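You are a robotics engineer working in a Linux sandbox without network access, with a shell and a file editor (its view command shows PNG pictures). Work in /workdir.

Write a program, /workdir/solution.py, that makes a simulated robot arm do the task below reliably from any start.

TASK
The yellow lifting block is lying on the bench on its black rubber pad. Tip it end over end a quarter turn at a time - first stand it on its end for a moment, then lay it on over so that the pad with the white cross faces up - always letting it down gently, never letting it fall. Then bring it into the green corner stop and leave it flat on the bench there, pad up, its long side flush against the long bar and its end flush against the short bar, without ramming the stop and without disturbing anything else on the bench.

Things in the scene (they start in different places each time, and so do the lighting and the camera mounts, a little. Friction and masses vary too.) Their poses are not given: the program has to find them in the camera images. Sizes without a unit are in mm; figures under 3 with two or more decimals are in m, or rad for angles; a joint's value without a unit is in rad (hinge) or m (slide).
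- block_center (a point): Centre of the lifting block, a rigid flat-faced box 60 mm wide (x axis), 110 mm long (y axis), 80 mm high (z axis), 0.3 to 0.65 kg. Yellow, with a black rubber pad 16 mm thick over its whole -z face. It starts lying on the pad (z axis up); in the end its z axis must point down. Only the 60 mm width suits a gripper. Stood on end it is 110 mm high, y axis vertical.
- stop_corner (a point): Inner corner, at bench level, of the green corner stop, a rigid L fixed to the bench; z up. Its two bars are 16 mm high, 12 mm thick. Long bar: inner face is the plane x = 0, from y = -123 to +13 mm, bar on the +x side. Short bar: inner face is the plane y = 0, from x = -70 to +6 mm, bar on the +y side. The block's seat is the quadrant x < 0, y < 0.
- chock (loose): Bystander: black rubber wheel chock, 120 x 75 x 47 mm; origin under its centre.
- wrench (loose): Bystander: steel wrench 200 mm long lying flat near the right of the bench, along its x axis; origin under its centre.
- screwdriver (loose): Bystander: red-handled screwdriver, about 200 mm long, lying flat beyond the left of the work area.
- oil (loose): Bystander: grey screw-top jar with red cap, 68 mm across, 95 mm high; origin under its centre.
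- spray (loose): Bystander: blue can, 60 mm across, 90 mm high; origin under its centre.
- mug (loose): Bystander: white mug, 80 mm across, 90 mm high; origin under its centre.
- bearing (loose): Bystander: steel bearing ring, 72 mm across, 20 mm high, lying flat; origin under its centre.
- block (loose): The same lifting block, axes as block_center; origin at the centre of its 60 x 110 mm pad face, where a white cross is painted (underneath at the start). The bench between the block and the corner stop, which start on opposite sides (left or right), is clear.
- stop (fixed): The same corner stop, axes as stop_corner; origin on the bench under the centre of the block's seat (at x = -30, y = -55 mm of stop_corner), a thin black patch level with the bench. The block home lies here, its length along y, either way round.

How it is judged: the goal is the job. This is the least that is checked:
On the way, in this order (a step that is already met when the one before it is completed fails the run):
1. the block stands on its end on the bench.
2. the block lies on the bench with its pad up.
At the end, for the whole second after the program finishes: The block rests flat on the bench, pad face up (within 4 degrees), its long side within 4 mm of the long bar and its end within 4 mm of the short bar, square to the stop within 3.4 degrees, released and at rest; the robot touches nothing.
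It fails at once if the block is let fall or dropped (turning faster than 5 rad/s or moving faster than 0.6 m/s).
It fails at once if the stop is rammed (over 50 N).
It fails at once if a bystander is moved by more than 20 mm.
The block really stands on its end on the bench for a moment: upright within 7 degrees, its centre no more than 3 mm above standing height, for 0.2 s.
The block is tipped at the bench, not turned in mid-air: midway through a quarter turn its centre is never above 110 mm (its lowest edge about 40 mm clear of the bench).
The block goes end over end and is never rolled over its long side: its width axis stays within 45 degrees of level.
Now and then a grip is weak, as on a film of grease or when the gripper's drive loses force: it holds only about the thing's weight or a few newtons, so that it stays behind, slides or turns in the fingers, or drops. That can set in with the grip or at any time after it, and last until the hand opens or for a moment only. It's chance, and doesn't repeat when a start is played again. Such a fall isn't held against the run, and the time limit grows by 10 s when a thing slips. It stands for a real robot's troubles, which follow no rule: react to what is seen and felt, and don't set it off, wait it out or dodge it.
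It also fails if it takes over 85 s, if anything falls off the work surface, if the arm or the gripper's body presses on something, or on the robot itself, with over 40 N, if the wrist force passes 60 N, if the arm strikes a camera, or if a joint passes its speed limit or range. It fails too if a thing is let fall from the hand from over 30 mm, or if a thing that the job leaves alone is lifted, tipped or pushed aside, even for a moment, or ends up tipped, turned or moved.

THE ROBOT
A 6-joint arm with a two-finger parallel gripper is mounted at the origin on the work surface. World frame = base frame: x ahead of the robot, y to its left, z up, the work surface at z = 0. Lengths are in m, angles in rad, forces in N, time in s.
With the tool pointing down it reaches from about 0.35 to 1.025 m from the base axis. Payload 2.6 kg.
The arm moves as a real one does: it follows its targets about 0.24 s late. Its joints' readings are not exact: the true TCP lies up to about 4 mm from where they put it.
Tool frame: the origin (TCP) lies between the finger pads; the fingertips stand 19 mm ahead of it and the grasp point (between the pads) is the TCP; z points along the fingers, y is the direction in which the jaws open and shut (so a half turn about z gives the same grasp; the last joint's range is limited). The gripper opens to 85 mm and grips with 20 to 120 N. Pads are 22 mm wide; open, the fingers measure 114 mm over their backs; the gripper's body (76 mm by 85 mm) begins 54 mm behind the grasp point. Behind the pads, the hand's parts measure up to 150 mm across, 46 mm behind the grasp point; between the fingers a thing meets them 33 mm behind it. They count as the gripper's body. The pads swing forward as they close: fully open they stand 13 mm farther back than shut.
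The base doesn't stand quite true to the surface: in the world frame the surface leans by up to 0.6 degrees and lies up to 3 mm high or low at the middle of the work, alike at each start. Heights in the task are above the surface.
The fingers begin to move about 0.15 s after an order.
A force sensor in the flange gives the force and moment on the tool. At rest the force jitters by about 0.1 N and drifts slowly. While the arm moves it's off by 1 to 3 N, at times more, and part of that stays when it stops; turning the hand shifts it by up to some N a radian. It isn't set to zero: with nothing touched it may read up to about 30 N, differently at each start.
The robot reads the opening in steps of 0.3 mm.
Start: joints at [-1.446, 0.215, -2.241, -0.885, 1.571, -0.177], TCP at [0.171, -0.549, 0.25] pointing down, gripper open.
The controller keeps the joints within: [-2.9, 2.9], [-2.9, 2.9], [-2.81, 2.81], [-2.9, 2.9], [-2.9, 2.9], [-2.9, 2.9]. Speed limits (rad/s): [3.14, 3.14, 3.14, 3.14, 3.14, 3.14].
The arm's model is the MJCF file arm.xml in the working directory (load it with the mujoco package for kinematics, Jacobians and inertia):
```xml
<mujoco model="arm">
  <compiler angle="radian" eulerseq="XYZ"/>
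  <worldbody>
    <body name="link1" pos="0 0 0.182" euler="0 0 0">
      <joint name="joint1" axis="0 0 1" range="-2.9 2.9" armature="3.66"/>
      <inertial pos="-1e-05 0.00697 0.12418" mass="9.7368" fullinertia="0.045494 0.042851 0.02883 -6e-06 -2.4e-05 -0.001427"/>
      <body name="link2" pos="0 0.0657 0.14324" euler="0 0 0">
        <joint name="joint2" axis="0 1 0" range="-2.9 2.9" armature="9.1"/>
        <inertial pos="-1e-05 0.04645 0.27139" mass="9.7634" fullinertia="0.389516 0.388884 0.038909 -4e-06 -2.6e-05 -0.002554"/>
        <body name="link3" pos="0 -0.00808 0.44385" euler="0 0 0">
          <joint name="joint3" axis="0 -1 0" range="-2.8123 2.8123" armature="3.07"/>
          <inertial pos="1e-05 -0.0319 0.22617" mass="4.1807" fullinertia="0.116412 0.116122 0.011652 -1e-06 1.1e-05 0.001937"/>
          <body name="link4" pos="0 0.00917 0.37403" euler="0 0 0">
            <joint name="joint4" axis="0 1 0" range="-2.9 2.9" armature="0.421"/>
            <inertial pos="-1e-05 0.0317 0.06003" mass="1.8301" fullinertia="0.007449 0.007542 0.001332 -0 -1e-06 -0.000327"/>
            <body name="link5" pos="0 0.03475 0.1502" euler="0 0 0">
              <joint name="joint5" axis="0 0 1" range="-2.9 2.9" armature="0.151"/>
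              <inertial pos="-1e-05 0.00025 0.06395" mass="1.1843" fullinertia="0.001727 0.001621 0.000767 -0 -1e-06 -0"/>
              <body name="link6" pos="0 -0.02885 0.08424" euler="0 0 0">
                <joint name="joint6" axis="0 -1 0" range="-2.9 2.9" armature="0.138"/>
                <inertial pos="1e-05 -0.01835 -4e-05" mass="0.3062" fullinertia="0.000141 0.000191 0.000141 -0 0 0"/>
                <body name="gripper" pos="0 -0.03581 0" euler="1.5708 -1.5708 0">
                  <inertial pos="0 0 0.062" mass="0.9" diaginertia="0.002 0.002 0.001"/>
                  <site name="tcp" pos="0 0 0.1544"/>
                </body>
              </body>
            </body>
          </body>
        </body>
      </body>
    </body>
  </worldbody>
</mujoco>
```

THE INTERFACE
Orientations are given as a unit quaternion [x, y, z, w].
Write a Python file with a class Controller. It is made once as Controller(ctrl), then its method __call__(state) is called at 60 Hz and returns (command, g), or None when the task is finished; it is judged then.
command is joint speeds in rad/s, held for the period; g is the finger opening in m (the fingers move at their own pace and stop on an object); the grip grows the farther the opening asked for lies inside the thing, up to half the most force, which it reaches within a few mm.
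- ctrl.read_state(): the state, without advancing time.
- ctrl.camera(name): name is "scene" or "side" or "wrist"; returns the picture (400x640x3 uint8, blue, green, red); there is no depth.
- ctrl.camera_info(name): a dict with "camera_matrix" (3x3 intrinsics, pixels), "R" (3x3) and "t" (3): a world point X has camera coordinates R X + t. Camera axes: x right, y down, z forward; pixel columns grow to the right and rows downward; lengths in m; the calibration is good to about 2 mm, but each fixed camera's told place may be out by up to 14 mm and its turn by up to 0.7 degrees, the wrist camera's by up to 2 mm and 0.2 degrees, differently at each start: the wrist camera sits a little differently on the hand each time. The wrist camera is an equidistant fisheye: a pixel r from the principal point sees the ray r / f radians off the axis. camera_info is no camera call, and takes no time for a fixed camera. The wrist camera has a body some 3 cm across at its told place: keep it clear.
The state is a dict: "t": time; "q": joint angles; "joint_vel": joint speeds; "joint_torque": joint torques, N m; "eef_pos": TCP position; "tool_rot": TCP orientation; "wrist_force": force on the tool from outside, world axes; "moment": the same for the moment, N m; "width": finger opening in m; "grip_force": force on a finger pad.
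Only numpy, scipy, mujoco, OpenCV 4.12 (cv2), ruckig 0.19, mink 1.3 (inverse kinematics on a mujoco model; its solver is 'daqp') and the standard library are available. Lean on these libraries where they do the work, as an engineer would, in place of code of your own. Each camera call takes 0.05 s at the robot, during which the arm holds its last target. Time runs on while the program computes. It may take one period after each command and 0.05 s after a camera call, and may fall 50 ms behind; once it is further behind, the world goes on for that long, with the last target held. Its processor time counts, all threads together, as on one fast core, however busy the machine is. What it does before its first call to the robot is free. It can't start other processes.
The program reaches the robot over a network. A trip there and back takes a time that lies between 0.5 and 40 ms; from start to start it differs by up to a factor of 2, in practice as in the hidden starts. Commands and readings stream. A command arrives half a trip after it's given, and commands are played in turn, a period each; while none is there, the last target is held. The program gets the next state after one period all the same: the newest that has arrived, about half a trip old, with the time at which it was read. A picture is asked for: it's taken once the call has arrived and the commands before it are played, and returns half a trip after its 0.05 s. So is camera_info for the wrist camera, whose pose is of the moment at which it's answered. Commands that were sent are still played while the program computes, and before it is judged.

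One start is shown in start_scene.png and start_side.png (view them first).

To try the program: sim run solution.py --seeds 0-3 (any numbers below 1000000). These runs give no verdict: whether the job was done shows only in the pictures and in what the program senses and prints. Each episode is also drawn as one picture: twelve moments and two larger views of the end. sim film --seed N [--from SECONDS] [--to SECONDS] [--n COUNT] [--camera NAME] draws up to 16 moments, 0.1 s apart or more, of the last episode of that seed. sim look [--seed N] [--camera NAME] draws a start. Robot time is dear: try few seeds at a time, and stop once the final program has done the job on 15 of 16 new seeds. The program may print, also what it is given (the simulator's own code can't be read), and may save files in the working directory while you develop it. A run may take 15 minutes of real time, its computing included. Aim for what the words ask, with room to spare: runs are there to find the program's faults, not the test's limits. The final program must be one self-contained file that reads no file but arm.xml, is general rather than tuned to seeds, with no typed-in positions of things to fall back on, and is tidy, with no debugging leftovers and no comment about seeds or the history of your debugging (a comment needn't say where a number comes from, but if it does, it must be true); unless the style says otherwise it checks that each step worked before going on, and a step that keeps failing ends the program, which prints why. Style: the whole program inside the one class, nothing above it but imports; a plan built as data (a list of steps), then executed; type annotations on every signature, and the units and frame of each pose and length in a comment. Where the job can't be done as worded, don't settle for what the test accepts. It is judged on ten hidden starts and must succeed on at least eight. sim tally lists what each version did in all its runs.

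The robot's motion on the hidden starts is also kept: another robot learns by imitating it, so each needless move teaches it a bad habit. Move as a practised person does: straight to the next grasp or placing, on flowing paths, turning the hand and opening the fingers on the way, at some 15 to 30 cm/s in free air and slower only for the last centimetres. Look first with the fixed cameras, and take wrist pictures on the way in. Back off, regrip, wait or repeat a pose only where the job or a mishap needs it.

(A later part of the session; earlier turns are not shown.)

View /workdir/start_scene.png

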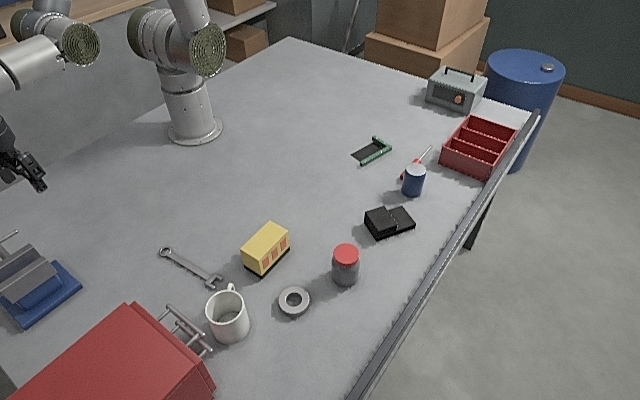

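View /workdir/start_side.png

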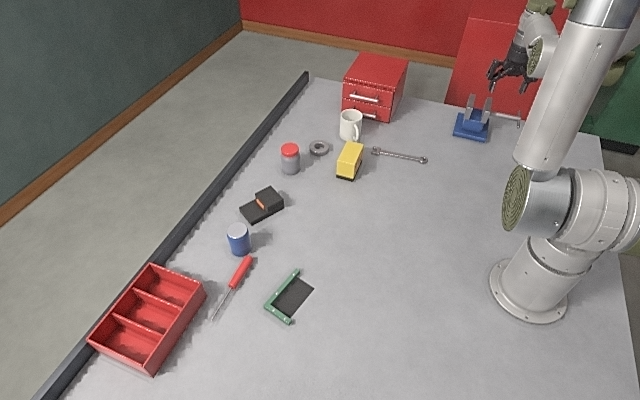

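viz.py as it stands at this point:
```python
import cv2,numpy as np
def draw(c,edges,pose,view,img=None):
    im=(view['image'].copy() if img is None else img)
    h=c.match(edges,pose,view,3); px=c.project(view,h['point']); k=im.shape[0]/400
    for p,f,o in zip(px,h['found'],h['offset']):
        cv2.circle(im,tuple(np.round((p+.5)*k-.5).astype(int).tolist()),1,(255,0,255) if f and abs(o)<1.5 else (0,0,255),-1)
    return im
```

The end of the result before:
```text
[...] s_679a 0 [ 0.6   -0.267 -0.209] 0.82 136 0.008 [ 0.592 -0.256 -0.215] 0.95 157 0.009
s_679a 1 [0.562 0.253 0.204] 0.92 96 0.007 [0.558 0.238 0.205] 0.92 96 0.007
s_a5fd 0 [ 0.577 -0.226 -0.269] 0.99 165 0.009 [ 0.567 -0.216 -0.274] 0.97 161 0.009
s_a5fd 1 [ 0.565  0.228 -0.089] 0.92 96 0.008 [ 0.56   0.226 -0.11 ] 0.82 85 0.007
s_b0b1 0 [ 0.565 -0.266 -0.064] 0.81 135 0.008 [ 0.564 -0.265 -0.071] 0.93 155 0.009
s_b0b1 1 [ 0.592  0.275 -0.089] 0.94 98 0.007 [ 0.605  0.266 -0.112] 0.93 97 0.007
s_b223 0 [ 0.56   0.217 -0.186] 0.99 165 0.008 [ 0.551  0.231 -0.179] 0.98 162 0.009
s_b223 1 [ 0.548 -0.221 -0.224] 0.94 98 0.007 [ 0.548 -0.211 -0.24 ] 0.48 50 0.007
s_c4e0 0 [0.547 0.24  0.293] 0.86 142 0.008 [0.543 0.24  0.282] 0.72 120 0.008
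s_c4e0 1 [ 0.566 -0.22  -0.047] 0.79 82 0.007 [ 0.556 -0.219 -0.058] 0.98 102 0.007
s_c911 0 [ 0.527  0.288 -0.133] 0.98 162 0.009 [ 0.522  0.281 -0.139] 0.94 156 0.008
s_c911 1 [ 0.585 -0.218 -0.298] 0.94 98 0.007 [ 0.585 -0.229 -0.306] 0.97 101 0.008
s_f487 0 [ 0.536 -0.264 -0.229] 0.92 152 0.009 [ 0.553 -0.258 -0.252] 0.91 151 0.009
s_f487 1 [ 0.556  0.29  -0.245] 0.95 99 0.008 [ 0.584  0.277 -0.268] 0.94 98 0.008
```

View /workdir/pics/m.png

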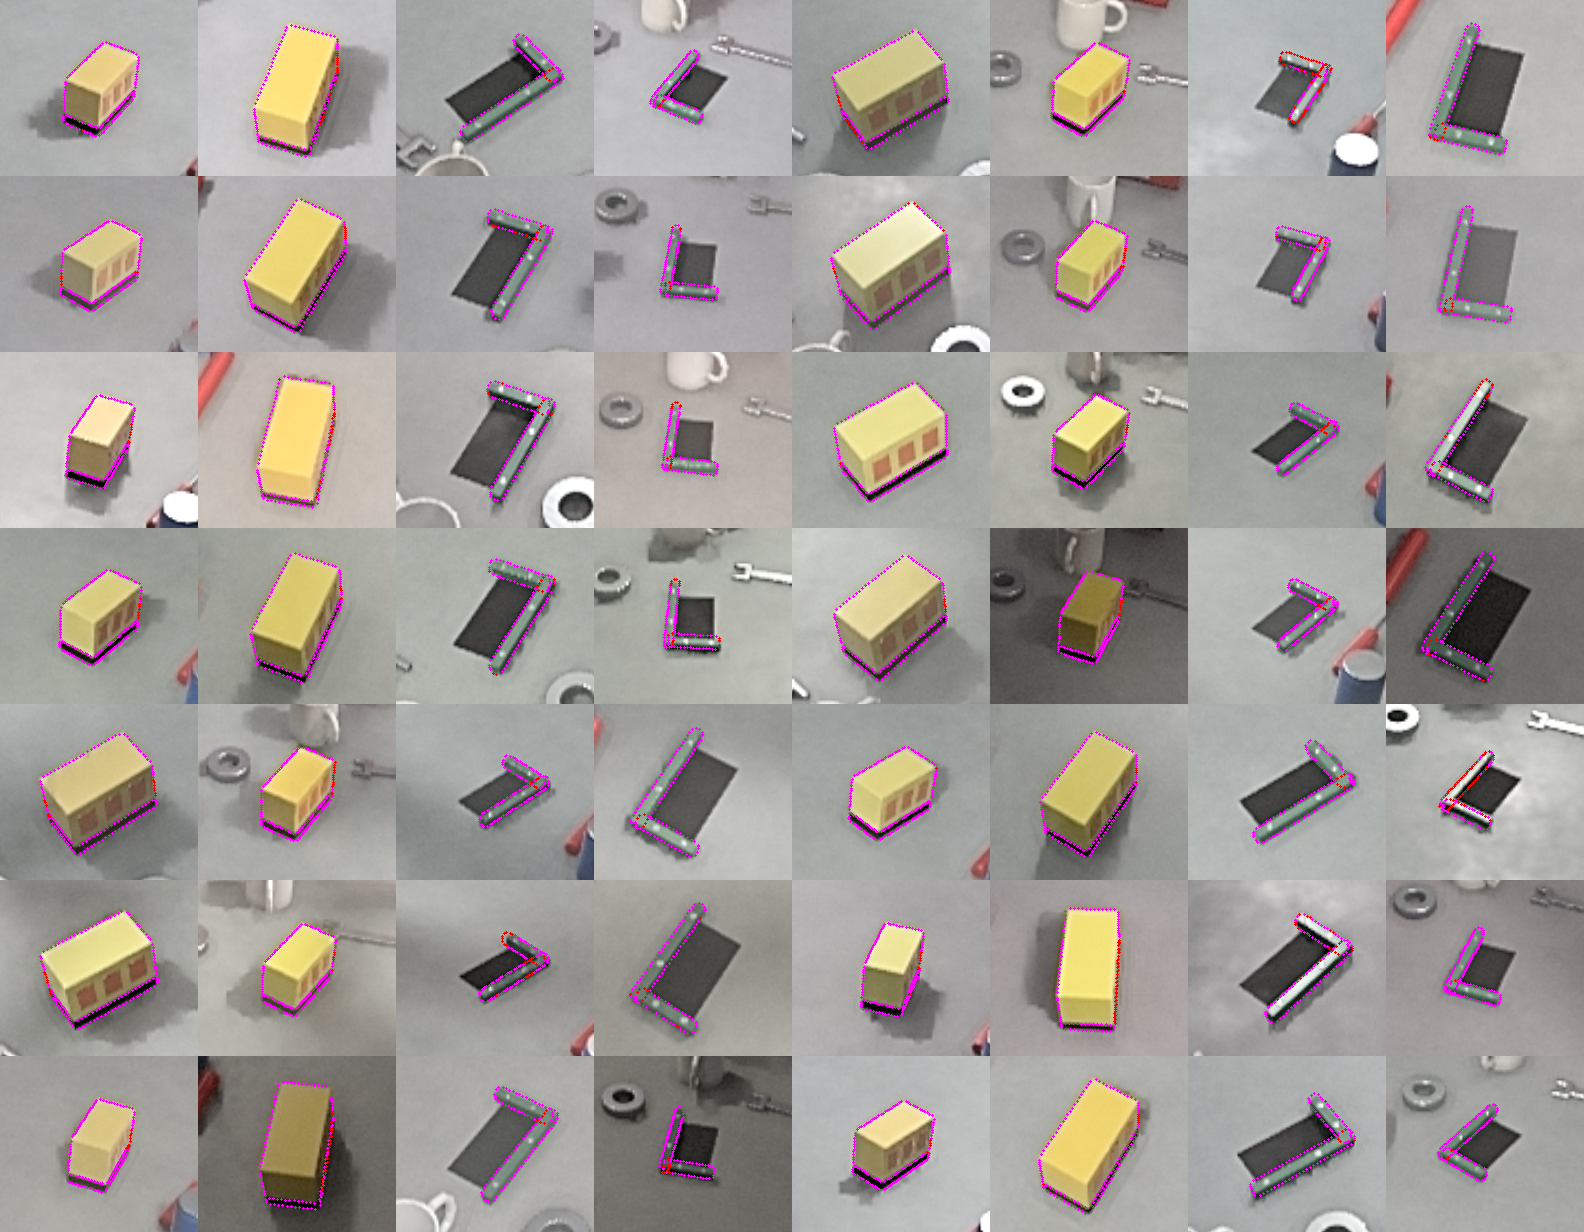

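```bash
cd /workdir; cp solution.py core.py; cat > motion.py <<'E'

    # ------------------------------------------------------------------ motion
    LEAN = np.radians(30)
    METRIC = np.array([1, 1, 1, 0.13, 0.2])

    def start(self):
        self.state = self.ctrl.read_state()
        self.q = self.state["q"].copy()
        self.arm.update(self.q)
        self.sent = self.q + self.sag(self.q)
        self.pose = None
        self.opening = self.OPEN
        self.run = self.execute()

    def sag(self, q):
        self.data.qpos[:] = q
        mujoco.mj_forward(self.model, self.data)
        return self.data.qfrc_bias / self.STIFFNESS

    def __call__(self, state):
        if not hasattr(self, "run"): self.start()
        self.state = state
        if next(self.run, True): return None
        turn = mink.SO3.from_matrix(self.rotation(self.pose) @ self.DOWN * [self.way, self.way, 1])
        self.task.set_target(mink.SE3.from_rotation_and_translation(turn, self.pose[:3]))
        for _ in range(2):
            self.arm.integrate_inplace(mink.solve_ik(self.arm, [self.task], self.DT, "daqp", 1e-6, limits=[]), self.DT)
        if not hasattr(self, "rest"): self.rest = self.q - self.arm.q
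        self.rest *= 0.95
        q = self.arm.q + self.rest
        speed = (q + self.sag(q) + self.LAG * (q - self.q) / self.DT - self.sent) / self.DT
        speed /= max(1.0, abs(speed).max() / 2.5)
        self.q, self.sent = q, self.sent + speed * self.DT
        return speed, self.opening

    def picture(self, name):
        before = self.state
        image = self.ctrl.camera(name)
        after = self.state = self.ctrl.read_state()
        view = {"image": image, "gain": self.white_balance(image)}
        if name != "wrist":
            return view | self.ctrl.camera_info(name)
        span = after["t"] - before["t"]
        share = np.clip(1 - 0.05 / span, 0, 1)
        position, rotation = self.tcp(before["q"] + share * (after["q"] - before["q"]))
        R = self.mount["R"] @ rotation.T
        return view | {"camera_matrix": self.mount["camera_matrix"], "R": R, "t": self.mount["t"] - R @ position,
                       "tool": (position, rotation), "width": after["width"]}

    def hand(self, tool):
        position, rotation = tool
        level = (rotation * [self.way, self.way, 1]) @ self.DOWN.T
        return np.r_[position, np.arctan2(level[1, 0], level[0, 0]), np.arctan2(level[2, 1], level[2, 2])]

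    def spline(self, points):
        degree = min(3, len(points) - 1)
        knots = np.r_[[0] * degree, np.linspace(0, 1, len(points) - degree + 1), [1] * degree]
        return BSpline(knots, np.array(points), degree)(np.linspace(0, 1, 60))

    def glide(self, path, speed):
        length = np.r_[0, np.cumsum(np.linalg.norm(np.diff(path, axis=0) * self.METRIC, axis=1) + 1e-9)]
        curve = CubicSpline(length, path)
        otg, now, out = ruckig.Ruckig(6, self.DT), ruckig.InputParameter(6), ruckig.OutputParameter(6)
        now.synchronization = ruckig.Synchronization.No
        now.max_acceleration = [0.5, 0.4, 0.4, 0.4, 2, 2]
        now.max_jerk = [2.0, 3, 3, 3, 15, 15]
        self.shift, self.speed = np.zeros(5), speed
        result = ruckig.Result.Working
        while result == ruckig.Result.Working:
            now.max_velocity = [self.speed, 0.1, 0.1, 0.1, 0.5, 0.5]
            now.target_position = [length[-1], *self.shift]
            result = otg.update(now, out)
            out.pass_to_input(now)
            self.pose = curve(out.new_position[0]) + out.new_position[1:]
            yield length[-1] - out.new_position[0]

    def pause(self, seconds):
        for _ in range(round(seconds / self.DT)): yield

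    def offset(self, pose, local):
        return pose + np.r_[self.rotation(pose * [1, 1, 1, 1, 0]) @ local, 0, 0]

    def survey(self):
        views = [self.picture(name) for name in ("scene", "side")]
        info = self.ctrl.camera_info("wrist")
        position, rotation = self.tcp(self.ctrl.read_state()["q"])
        self.mount = info | {"R": info["R"] @ rotation, "t": info["t"] + info["R"] @ position}
        found = []
        for edges, colour, height, to_origin in ((self.block_edges, self.YELLOW, 0.048, [0, 0, -0.008]),
                                                 (self.stop_edges, self.GREEN, 0.008, [-0.022, -0.02, -0.008])):
            poses = []
            for view in views:
                centre = self.blob(view, colour, height)
                if centre is None: continue
                poses.append(max((self.fit(edges, np.r_[centre + to_origin, yaw, 0], [view], np.array([.03, .03, 1e-4, .5, 1e-4]), (8, 6, 4, 3)) for yaw in (-.4, 0, .4)), key=lambda r: r[1])[0])
            found.append(np.mean(poses, axis=0))
        self.block, self.stop = found
        self.way = np.sign(self.stop[1] - self.block[1])
        self.pose = self.hand((position, rotation))
        print("survey", self.block, self.stop)

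    def grip_pose(self, block, side):
        standing = round(block[4] / self.QUARTER) % 2
        along, up, lean = (0.024, 0.033, self.QUARTER - self.LEAN) if standing else (0.033, 0.024, self.LEAN)
        return np.r_[self.offset(block, [0, side * along, up])[:4], -side * lean]

    def look(self, spread, reaches, tag):
        view = self.picture("wrist")
        pose, share, count = self.fit(self.block_edges, self.block, [view], np.array(spread), reaches)
        print(f"{self.state['t']:.2f}", tag, pose, pose - self.block, round(share, 2), count)
        self.note(tag, view, self.block, pose)
        if share > 0.5: self.block = pose
        return view

    def look_stop(self, view, spread, reaches):
        pose, share, count = self.fit(self.stop_edges, self.stop, [view], np.array(spread), reaches)
        print("   stop", pose, pose - self.stop, round(share, 2), count)
        if count > 45: self.stop = pose

    def close(self):
        self.opening = self.SHUT
        for _ in range(90):
            yield
            if self.state["grip_force"] > 30: break
        yield from self.pause(0.05)
        view = self.look([.004, .004, .003, .03, .004], (8, 5, 3), "held")
        hand = self.hand(view["tool"])
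        self.held = np.r_[(self.block[:3] - hand[:3]) @ self.rotation(hand), 0, self.block[4] - hand[4]]
        print("held", self.held, self.block[3] - hand[3], self.state["width"], self.state["grip_force"], hand - self.pose)
        self.held[0] = 0
        self.block = self.block_in(self.pose)

    def block_in(self, hand):
        return hand + np.r_[self.rotation(hand) @ self.held[:3], self.held[3:]]

    def hand_for(self, block):
        hand = block - np.r_[0, 0, 0, self.held[3:]]
        return hand - np.r_[self.rotation(hand) @ self.held[:3], 0, 0]

    def reach(self):
        goal = self.grip_pose(self.block, -self.way)
        back = np.r_[self.rotation(goal * [1, 1, 1, 1, 0.6])[:, 2], 0, 0]
        middle = (self.pose + goal + 0.17 * back) / 2
        middle[:2] *= max(1, 0.5 / np.linalg.norm(middle[:2]))
        marks = [(0.12, (40, 25, 12, 6, 3)), (0.05, (10, 6, 3))]
        for left in self.glide(self.spline([self.pose, middle, goal + 0.17 * back, goal + 0.07 * back, goal]), 0.3):
            if left < 0.18: self.speed = 0.15
            if marks and left < marks[0][0]:
                view = self.look([.02, .02, .003, .1, .004], marks.pop(0)[1], "reach")
                self.shift = self.grip_pose(self.block, -self.way) - goal
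            yield
        yield from self.close()

    def regrip(self):
        goal = self.grip_pose(self.block, -self.way)
        middle = (self.pose + goal) / 2 + [0, 0, 0.04, 0, 0]
        marks = [0.2, 0.06]
        for left in self.glide(self.spline([self.pose, middle, goal]), 0.3):
            if marks and left < marks[0]:
                marks.pop(0)
                view = self.look([.005, .005, .003, .05, .004], (10, 6, 3), "regrip")
                self.shift = self.grip_pose(self.block, -self.way) - goal
                if not marks: self.look_stop(view, [.02, .02, .002, .05, .002], (16, 10, 6, 3))
            yield
        yield from self.close()

    def tip(self):
        start = self.block
        pitch = (round(start[4] / self.QUARTER) - self.way) * self.QUARTER
        middle = self.rotation(np.r_[start[:4], (start[4] + pitch) / 2])
        edge = -np.sign(middle[2]) * self.HALF * [0, 1, 1]
        pivot = start[:3] + self.rotation(start) @ edge
        to_stop = (self.offset(self.stop, [-0.02, -0.12 * self.way, 0])[:2] - pivot[:2]) * self.way
        yaw = np.arctan2(-to_stop[0], to_stop[1])
        path = []
        for share in np.linspace(0, 1, 60):
            block = start + share * np.r_[0, 0, 0, yaw - start[3], pitch - start[4]]
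            block[:3] = pivot - self.rotation(block) @ edge + [0, 0, 0.002 * (1 - np.exp(-share * 12)) + 0.002 * share]
            path.append(self.hand_for(block))
        marks = [0.15]
        for left in self.glide(np.array(path), 0.22):
            if marks and left < marks[0]:
                marks.pop(0); self.check()
            yield
        self.check()
        yield from self.touch([2])
        self.check()

    def check(self):
        view = self.picture("wrist")
        guess = self.block_in(self.hand(view["tool"]))
        pose, share, count = self.fit(self.block_edges, guess, [view], np.array([.003, .005, .005, .02, .05]), (10, 6, 3))
        print(f"{self.state['t']:.2f}", "check", pose, pose - guess, round(share, 2), count)
        self.note("check", view, guess, pose)
        self.block = self.block_in(self.pose)
        return view

    def touch(self, axes):
        frame = self.rotation(self.pose * [1, 1, 1, 1, 0]) * [1, 1, -1]
        forces = []
        for _ in range(6):
            forces.append(self.state["wrist_force"]); yield
        zero = np.mean(forces, axis=0)
        moving = np.isin(np.arange(3), axes); p0 = self.pose.copy()
        for k in range(150):
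            push = (zero - self.state["wrist_force"]) @ frame
            moving &= push < 3
            if not moving.any(): break
            self.pose = self.pose + np.r_[frame @ moving * 0.01 * self.DT * min(1, k / 6), 0, 0]
            yield
        print("touch", (self.pose - p0)[:3] @ frame, push)

    def release(self):
        self.opening = self.OPEN
        while self.state["width"] < 0.072: yield

    def carry(self):
        start = self.block_in(self.pose)
        seat = lambda: np.r_[self.stop[:2], self.stop[2] + 0.04, self.stop[3], -self.way * np.pi]
        goal = self.offset(seat(), [-0.005, -0.005, 0.005])
        lift = 0.012 if self.way > 0 else 0.03
        first = start + [0, 0, lift, 0, 0]
        if self.way > 0:
            points = [start, first, self.offset(goal, [-.02, -.12, lift - .005]), self.offset(goal, [-.015, -.03, lift - .005]), goal]
        else:
            points = [start, first, self.offset(goal, [-.015, .14, lift - .005]), self.offset(goal, [-.015, .04, lift - .005]), self.offset(goal, [-.005, -.008, lift - .005]), self.offset(goal, [-.003, -.006, .015]), goal]
        marks = [0.16, 0.1, 0.05]
        for left in self.glide(self.spline([self.hand_for(p) for p in points]), 0.22):
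            if marks and left < marks[0]:
                marks.pop(0)
                self.look_stop(self.check(), [.005, .005, .002, .02, .002], (14, 8, 5, 3))
                self.shift = self.hand_for(self.offset(seat(), [-0.005, -0.005, 0.005])) - self.hand_for(goal)
            yield
        self.look_stop(self.check(), [.005, .005, .002, .02, .002], (8, 5, 3))
        yield from self.touch([0, 1])
        yield from self.touch([2])

    def leave(self):
        back = np.r_[self.rotation(self.pose * [1, 1, 1, 1, 0.3])[:, 2], 0, 0]
        for _ in self.glide(self.spline([self.pose, self.pose + 0.09 * back]), 0.25): yield
        yield from self.pause(0.2)
        self.look_stop(self.look([.005, .005, .003, .05, .004], (10, 6, 3), "end"), [.005, .005, .002, .02, .002], (8, 5, 3))
        print("seat", (self.block - self.stop)[:3] @ self.rotation(self.stop), (self.block - self.stop)[3])

    def execute(self):
        self.survey()
        for step in (self.reach, self.tip, self.release, self.regrip, self.tip, self.carry, self.release, self.leave):
            self.stepname = step.__name__
            zero = self.state["wrist_force"]
            for _ in step():
                if np.linalg.norm(self.state["wrist_force"] - zero) > 35:
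                    print("force", step.__name__); return
                yield
E
cat > devtail.py <<'E'

import pickle, os
np.set_printoptions(precision=4, suppress=True, linewidth=170)
Base = Controller
class Controller(Base):
    def __init__(self, ctrl):
        self.log=[]; self.notes=[]; self.stepname=''
        super().__init__(ctrl)
    def note(self, tag, view, guess, pose):
        self.notes.append((tag, self.state['t'], view, guess.copy(), pose.copy(), self.stop.copy()))
    def __call__(self, state):
        try: r = super().__call__(state)
        except Exception:
            import traceback; print(traceback.format_exc()); r=None
        self.log.append((state, self.pose.copy(), self.q.copy(), self.sent.copy(), self.stepname, r))
        if r is None:
            n=f'data/r_{os.urandom(2).hex()}.pkl'; print(n); pickle.dump((self.log,self.notes,self.way),open(n,'wb'))
        return r
E
cat core.py motion.py devtail.py > dev.py; sim run dev.py --seeds 0-1
```

```text
seed 0: ran (21.44 s, 0.07 s of it while the program computed)
  peaks (forces smoothed over 0.04 s; joint_speed as a share of its limit): {'wrist_N': 20.13, 'joint_speed': 0.57}
  printed:
    survey [ 0.5599 -0.2639  0.04   -0.2891  0.    ] [ 0.5732  0.3029 -0.      0.1357 -0.    ]
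    2.41 reach [ 0.5713 -0.2746  0.0367 -0.277   0.0002] [ 0.0114 -0.0107 -0.0033  0.0121  0.0002] 0.7 79
    2.89 reach [ 0.5719 -0.2746  0.0362 -0.2757  0.0001] [ 0.0006 -0.     -0.0005  0.0013 -0.    ] 1.0 55
    4.08 held [ 0.5765 -0.2748  0.0367 -0.2425  0.0003] [ 0.0046 -0.0002  0.0004  0.0332  0.0001] 1.0 44
    held [-0.0009  0.0173 -0.046   0.     -0.513 ] 0.033199287835261826 0.059248 65.22579431533813 [ 0.0042 -0.0049  0.008  -0.     -0.0103]
    5.46 check [ 0.5921 -0.2249  0.0681 -0.0896 -0.7926] [-0.0001  0.0001  0.0004  0.0164  0.0171] 1.0 43
    6.56 check [ 0.5897 -0.175   0.0567  0.0496 -1.5478] [0.0001 0.0004 0.0006 0.0024 0.0202] 1.0 42
    touch [0.     0.     0.0017] [ 0.6182 -2.7361  3.1335]
    6.94 check [ 0.5897 -0.1753  0.0566  0.0513 -1.5485] [-0.      0.0006  0.0004  0.0032  0.0251] 1.0 43
    8.42 regrip [ 0.589  -0.1763  0.0474  0.0489 -1.5705] [0.0026 0.0003 0.0005 0.0019 0.0003] 0.77 54
    8.95 regrip [ 0.5891 -0.175   0.0515  0.0479 -1.5705] [ 0.0001  0.0013  0.0041 -0.0011  0.    ] 1.0 34
       stop [ 0.5732  0.3029 -0.      0.1357 -0.    ] [0. 0. 0. 0. 0.] 0.0 0
    10.03 held [ 0.5929 -0.1741  0.0527  0.057  -1.5704] [0.0038 0.0009 0.0013 0.0091 0.    ] 1.0 58
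    held [ 0.0003 -0.019  -0.0448  0.     -2.6051] 0.00848147260802927 0.059248 65.90945720672607 [ 0.0037 -0.004   0.0074  0.0006 -0.0125]
    11.40 check [ 0.5936 -0.1217  0.068   0.0458 -2.356 ] [ 0.0006  0.0006 -0.0016 -0.0054  0.0185] 1.0 58
    12.50 check [ 0.59   -0.0762  0.0408  0.047  -3.1291] [ 0.0005 -0.0014 -0.0011 -0.0093  0.0061] 0.98 57
    touch [0.     0.     0.0017] [ 3.3446 -0.4004  4.0128]
    12.88 check [ 0.5897 -0.0762  0.0411  0.0459 -3.1329] [ 0.0005 -0.001  -0.0011 -0.0089  0.0111] 1.0 58
    14.25 check [ 0.5699  0.1122  0.0513  0.1072 -3.1243] [ 0.0004 -0.0009 -0.0016 -0.004   0.0172] 1.0 58
       stop [ 0.5732  0.3029 -0.      0.1357 -0.    ] [0. 0. 0. 0. 0.] 0.0 0
    14.57 check [ 0.5648  0.1749  0.0522  0.1216 -3.1242] [ 0.0004 -0.0009 -0.0016 -0.0038  0.0172] 1.0 58
       stop [ 0.5723  0.3028 -0.      0.1357  0.    ] [-0.0009 -0.0001 -0.     -0.      0.    ] 0.06 2
    14.86 check [ 0.5618  0.2261  0.0531  0.1302 -3.1237] [ 0.0006 -0.0006 -0.0014 -0.003   0.0174] 1.0 58
       stop [ 0.582   0.3035  0.0002  0.1477 -0.    ] [ 0.0088  0.0006  0.0002  0.0119 -0.    ] 0.52 40
    15.49 check [ 0.5736  0.2877  0.0506  0.1418 -3.1679] [ 0.0016 -0.0059 -0.0025  0.0047 -0.0188] 0.61 34
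       stop [ 0.5687  0.3023 -0.      0.1375 -0.    ] [-0.0045 -0.0006 -0.      0.0018 -0.    ] 0.01 1
    touch [0.0129 0.0244 0.    ] [-1.0183  1.6759 -9.0617]
    touch [0.     0.     0.0016] [ 2.723  -1.2156  4.2396]
    20.07 end [ 0.5794  0.2993  0.0419  0.1681 -3.1415] [ 0.0105  0.002  -0.0031  0.0324  0.0001] 0.29 47
       stop [ 0.5812  0.3041  0.0001  0.1445 -0.    ] [ 0.008   0.0012  0.0001  0.0088 -0.    ] 0.21 22
    seat [-0.005 -0.005  0.045] 0.0
    data/r_8894.pkl
seed 1: ran (20.72 s, 0.07 s of it while the program computed)
  peaks (forces smoothed over 0.04 s; joint_speed as a share of its limit): {'wrist_N': 26.82, 'joint_speed': 0.47}
  printed:
    survey [ 0.545   0.2401  0.04    0.2875 -0.    ] [ 0.5614 -0.2193 -0.     -0.0528 -0.    ]
    3.62 reach [ 0.5468  0.2495  0.0399  0.2728 -0.0001] [ 0.0018  0.0094 -0.0001 -0.0147 -0.0001] 0.44 28
    4.12 reach [0.5441 0.2481 0.0393 0.2834 0.0001] [-0.0009  0.008  -0.0007 -0.0041  0.0001] 1.0 51
    5.29 held [0.5493 0.2482 0.0395 0.2513 0.0002] [ 0.0052  0.0001  0.0001 -0.0321  0.0002] 1.0 42
    held [-0.0007 -0.015  -0.0452  0.      0.5201] -0.0318587590084638 0.059248 65.04222404561006 [ 0.0052  0.0026  0.0079 -0.0002  0.0037]
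    6.66 check [0.5652 0.2034 0.0681 0.1041 0.8298] [-0.0001  0.0006 -0.0001 -0.0131  0.0245] 1.0 42
    7.76 check [ 0.5642  0.1491  0.058  -0.0441  1.5764] [-0.0002 -0.0002 -0.     -0.0002  0.0158] 0.67 29
    touch [0.     0.     0.0012] [2.5173 2.7002 4.2842]
    8.09 check [ 0.5642  0.1494  0.058  -0.0448  1.5774] [-0.0001 -0.0001 -0.     -0.0002  0.0127] 0.67 28
    9.56 regrip [ 0.564   0.1508  0.0526 -0.0433  1.5708] [ 0.0055 -0.0019  0.003  -0.0006  0.    ] 0.54 37
    10.09 regrip [ 0.5637  0.149   0.0531 -0.0219  1.5708] [-0.0004 -0.0018  0.0005  0.0215  0.    ] 1.0 32
       stop [ 0.5651 -0.2128 -0.0001 -0.0432 -0.    ] [ 0.0037  0.0064 -0.0001  0.0096 -0.    ] 0.7 23
    11.18 held [ 0.5682  0.1464  0.0531 -0.0321  1.5712] [ 0.0046 -0.0026 -0.     -0.0102  0.0004] 1.0 58
    held [ 0.0004  0.0194 -0.0444  0.      2.6115] -0.00958961784615325 0.059248 67.26219534873962 [ 0.0043  0.0018  0.0062 -0.0006  0.0069]
    12.55 check [ 0.5679  0.0925  0.0672 -0.0454  2.3826] [ 0.0007 -0.0001 -0.0002  0.0014 -0.0002] 1.0 58
    13.65 check [ 0.5633  0.0467  0.0429 -0.068   3.132 ] [ 0.0005 -0.0006  0.0004  0.0034  0.0037] 0.72 42
    touch [0.     0.     0.0017] [0.4705 1.381  3.7503]
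    14.03 check [ 0.5632  0.0473  0.041  -0.0701  3.1384] [ 0.0005 -0.0002 -0.0002  0.0033  0.0008] 0.64 37
    15.12 check [ 0.5536 -0.0656  0.0717 -0.0534  3.1404] [ 0.0003 -0.0002 -0.0001  0.0061 -0.0008] 0.97 56
       stop [ 0.5638 -0.2114  0.001  -0.0454  0.    ] [0.0024 0.0079 0.001  0.0074 0.    ] 0.47 33
    15.43 check [ 0.5493 -0.1272  0.0731 -0.0499  3.1361] [ 0.0004 -0.0004 -0.0001  0.0051 -0.0047] 0.98 57
       stop [ 0.5636 -0.2203  0.     -0.0452 -0.0001] [ 0.0022 -0.001   0.      0.0077 -0.0001] 0.32 29
    15.72 check [ 0.5495 -0.1805  0.0769 -0.0466  3.1325] [ 0.0006 -0.0002 -0.0003  0.0076 -0.0035] 0.97 56
       stop [ 0.5632 -0.2194  0.0001 -0.0477 -0.    ] [ 0.0018 -0.0001  0.0001  0.0051 -0.    ] 0.18 19
    16.35 check [ 0.5609 -0.2307  0.0519 -0.0455  3.1272] [ 0.0006  0.     -0.0005  0.0079 -0.0042] 0.97 56
       stop [ 0.563  -0.2194  0.0001 -0.0514 -0.    ] [ 0.0016 -0.0001  0.0001  0.0014 -0.    ] 0.07 3
    touch [0.0047 0.0086 0.    ] [11.2231  3.0786  2.6079]
    touch [0.     0.     0.0017] [ 3.1116 -1.1307  4.2131]
    19.35 end [ 0.5613 -0.2245  0.0395 -0.0309  3.1414] [ 0.0052 -0.0004 -0.0055  0.022  -0.0002] 0.85 104
       stop [ 0.5622 -0.2169  0.0005 -0.0433  0.    ] [0.0008 0.0024 0.0005 0.0095 0.    ] 0.16 17
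    seat [ 0.0002 -0.0052  0.0395] 0.021954696832086777
    data/r_4561.pkl
seed 0 drawn, picture: /workdir/pics/film_24_0.png
seed 1 drawn, picture: /workdir/pics/film_24_1.png
2 run
```

View /workdir/pics/film_24_0.png

```bash
cd /workdir; cat > show.py <<'E'
import pickle,sys,numpy as np,cv2
from core import Controller
from viz import draw
c=Controller(None)
log,notes,way=pickle.load(open(sys.argv[1],'rb'))
ims=[]
for tag,t,v,g,p,stop in notes:
    im=draw(c,c.block_edges,p,v); im=draw(c,c.stop_edges,stop,v,im)
    cv2.putText(im,f'{tag} {t:.2f}',(5,20),0,.6,(0,255,255),2); ims.append(im[:,60:580])
while len(ims)%4: ims.append(ims[0]*0)
cv2.imwrite(sys.argv[2],np.vstack([np.hstack(ims[i:i+4]) for i in range(0,len(ims),4)]))
E
python show.py data/r_8894.pkl pics/m.png;python show.py data/r_4561.pkl pics/m2.png; python -c "import matplotlib"
```

View /workdir/pics/m.png

View /workdir/pics/m2.png

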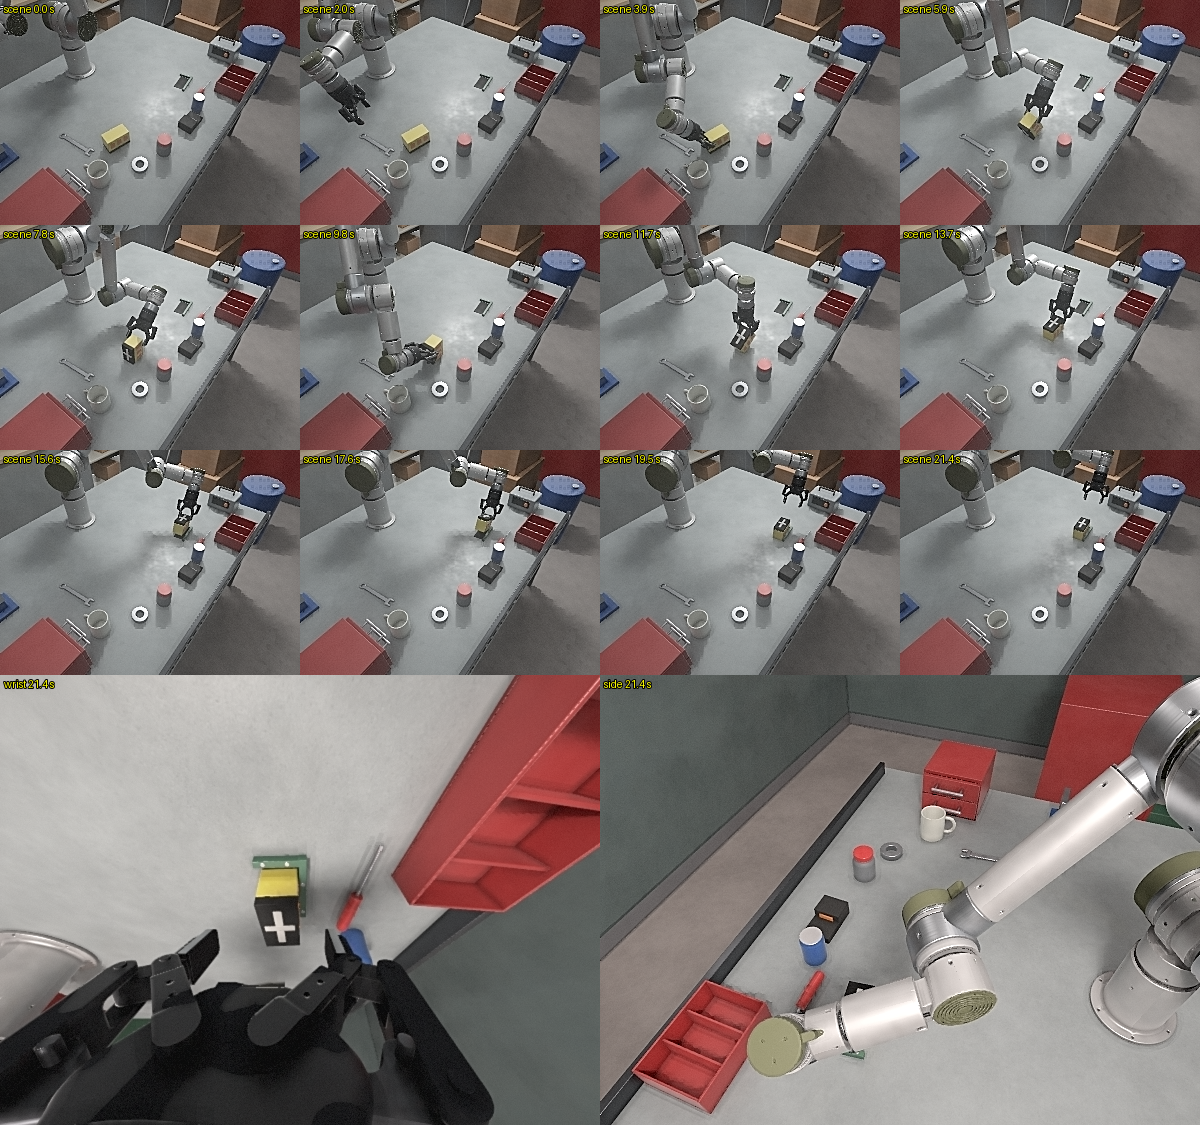

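```text
Traceback (most recent call last):
  File "<string>", line 1, in <module>
    import matplotlib
ModuleNotFoundError: No module named 'matplotlib'
```

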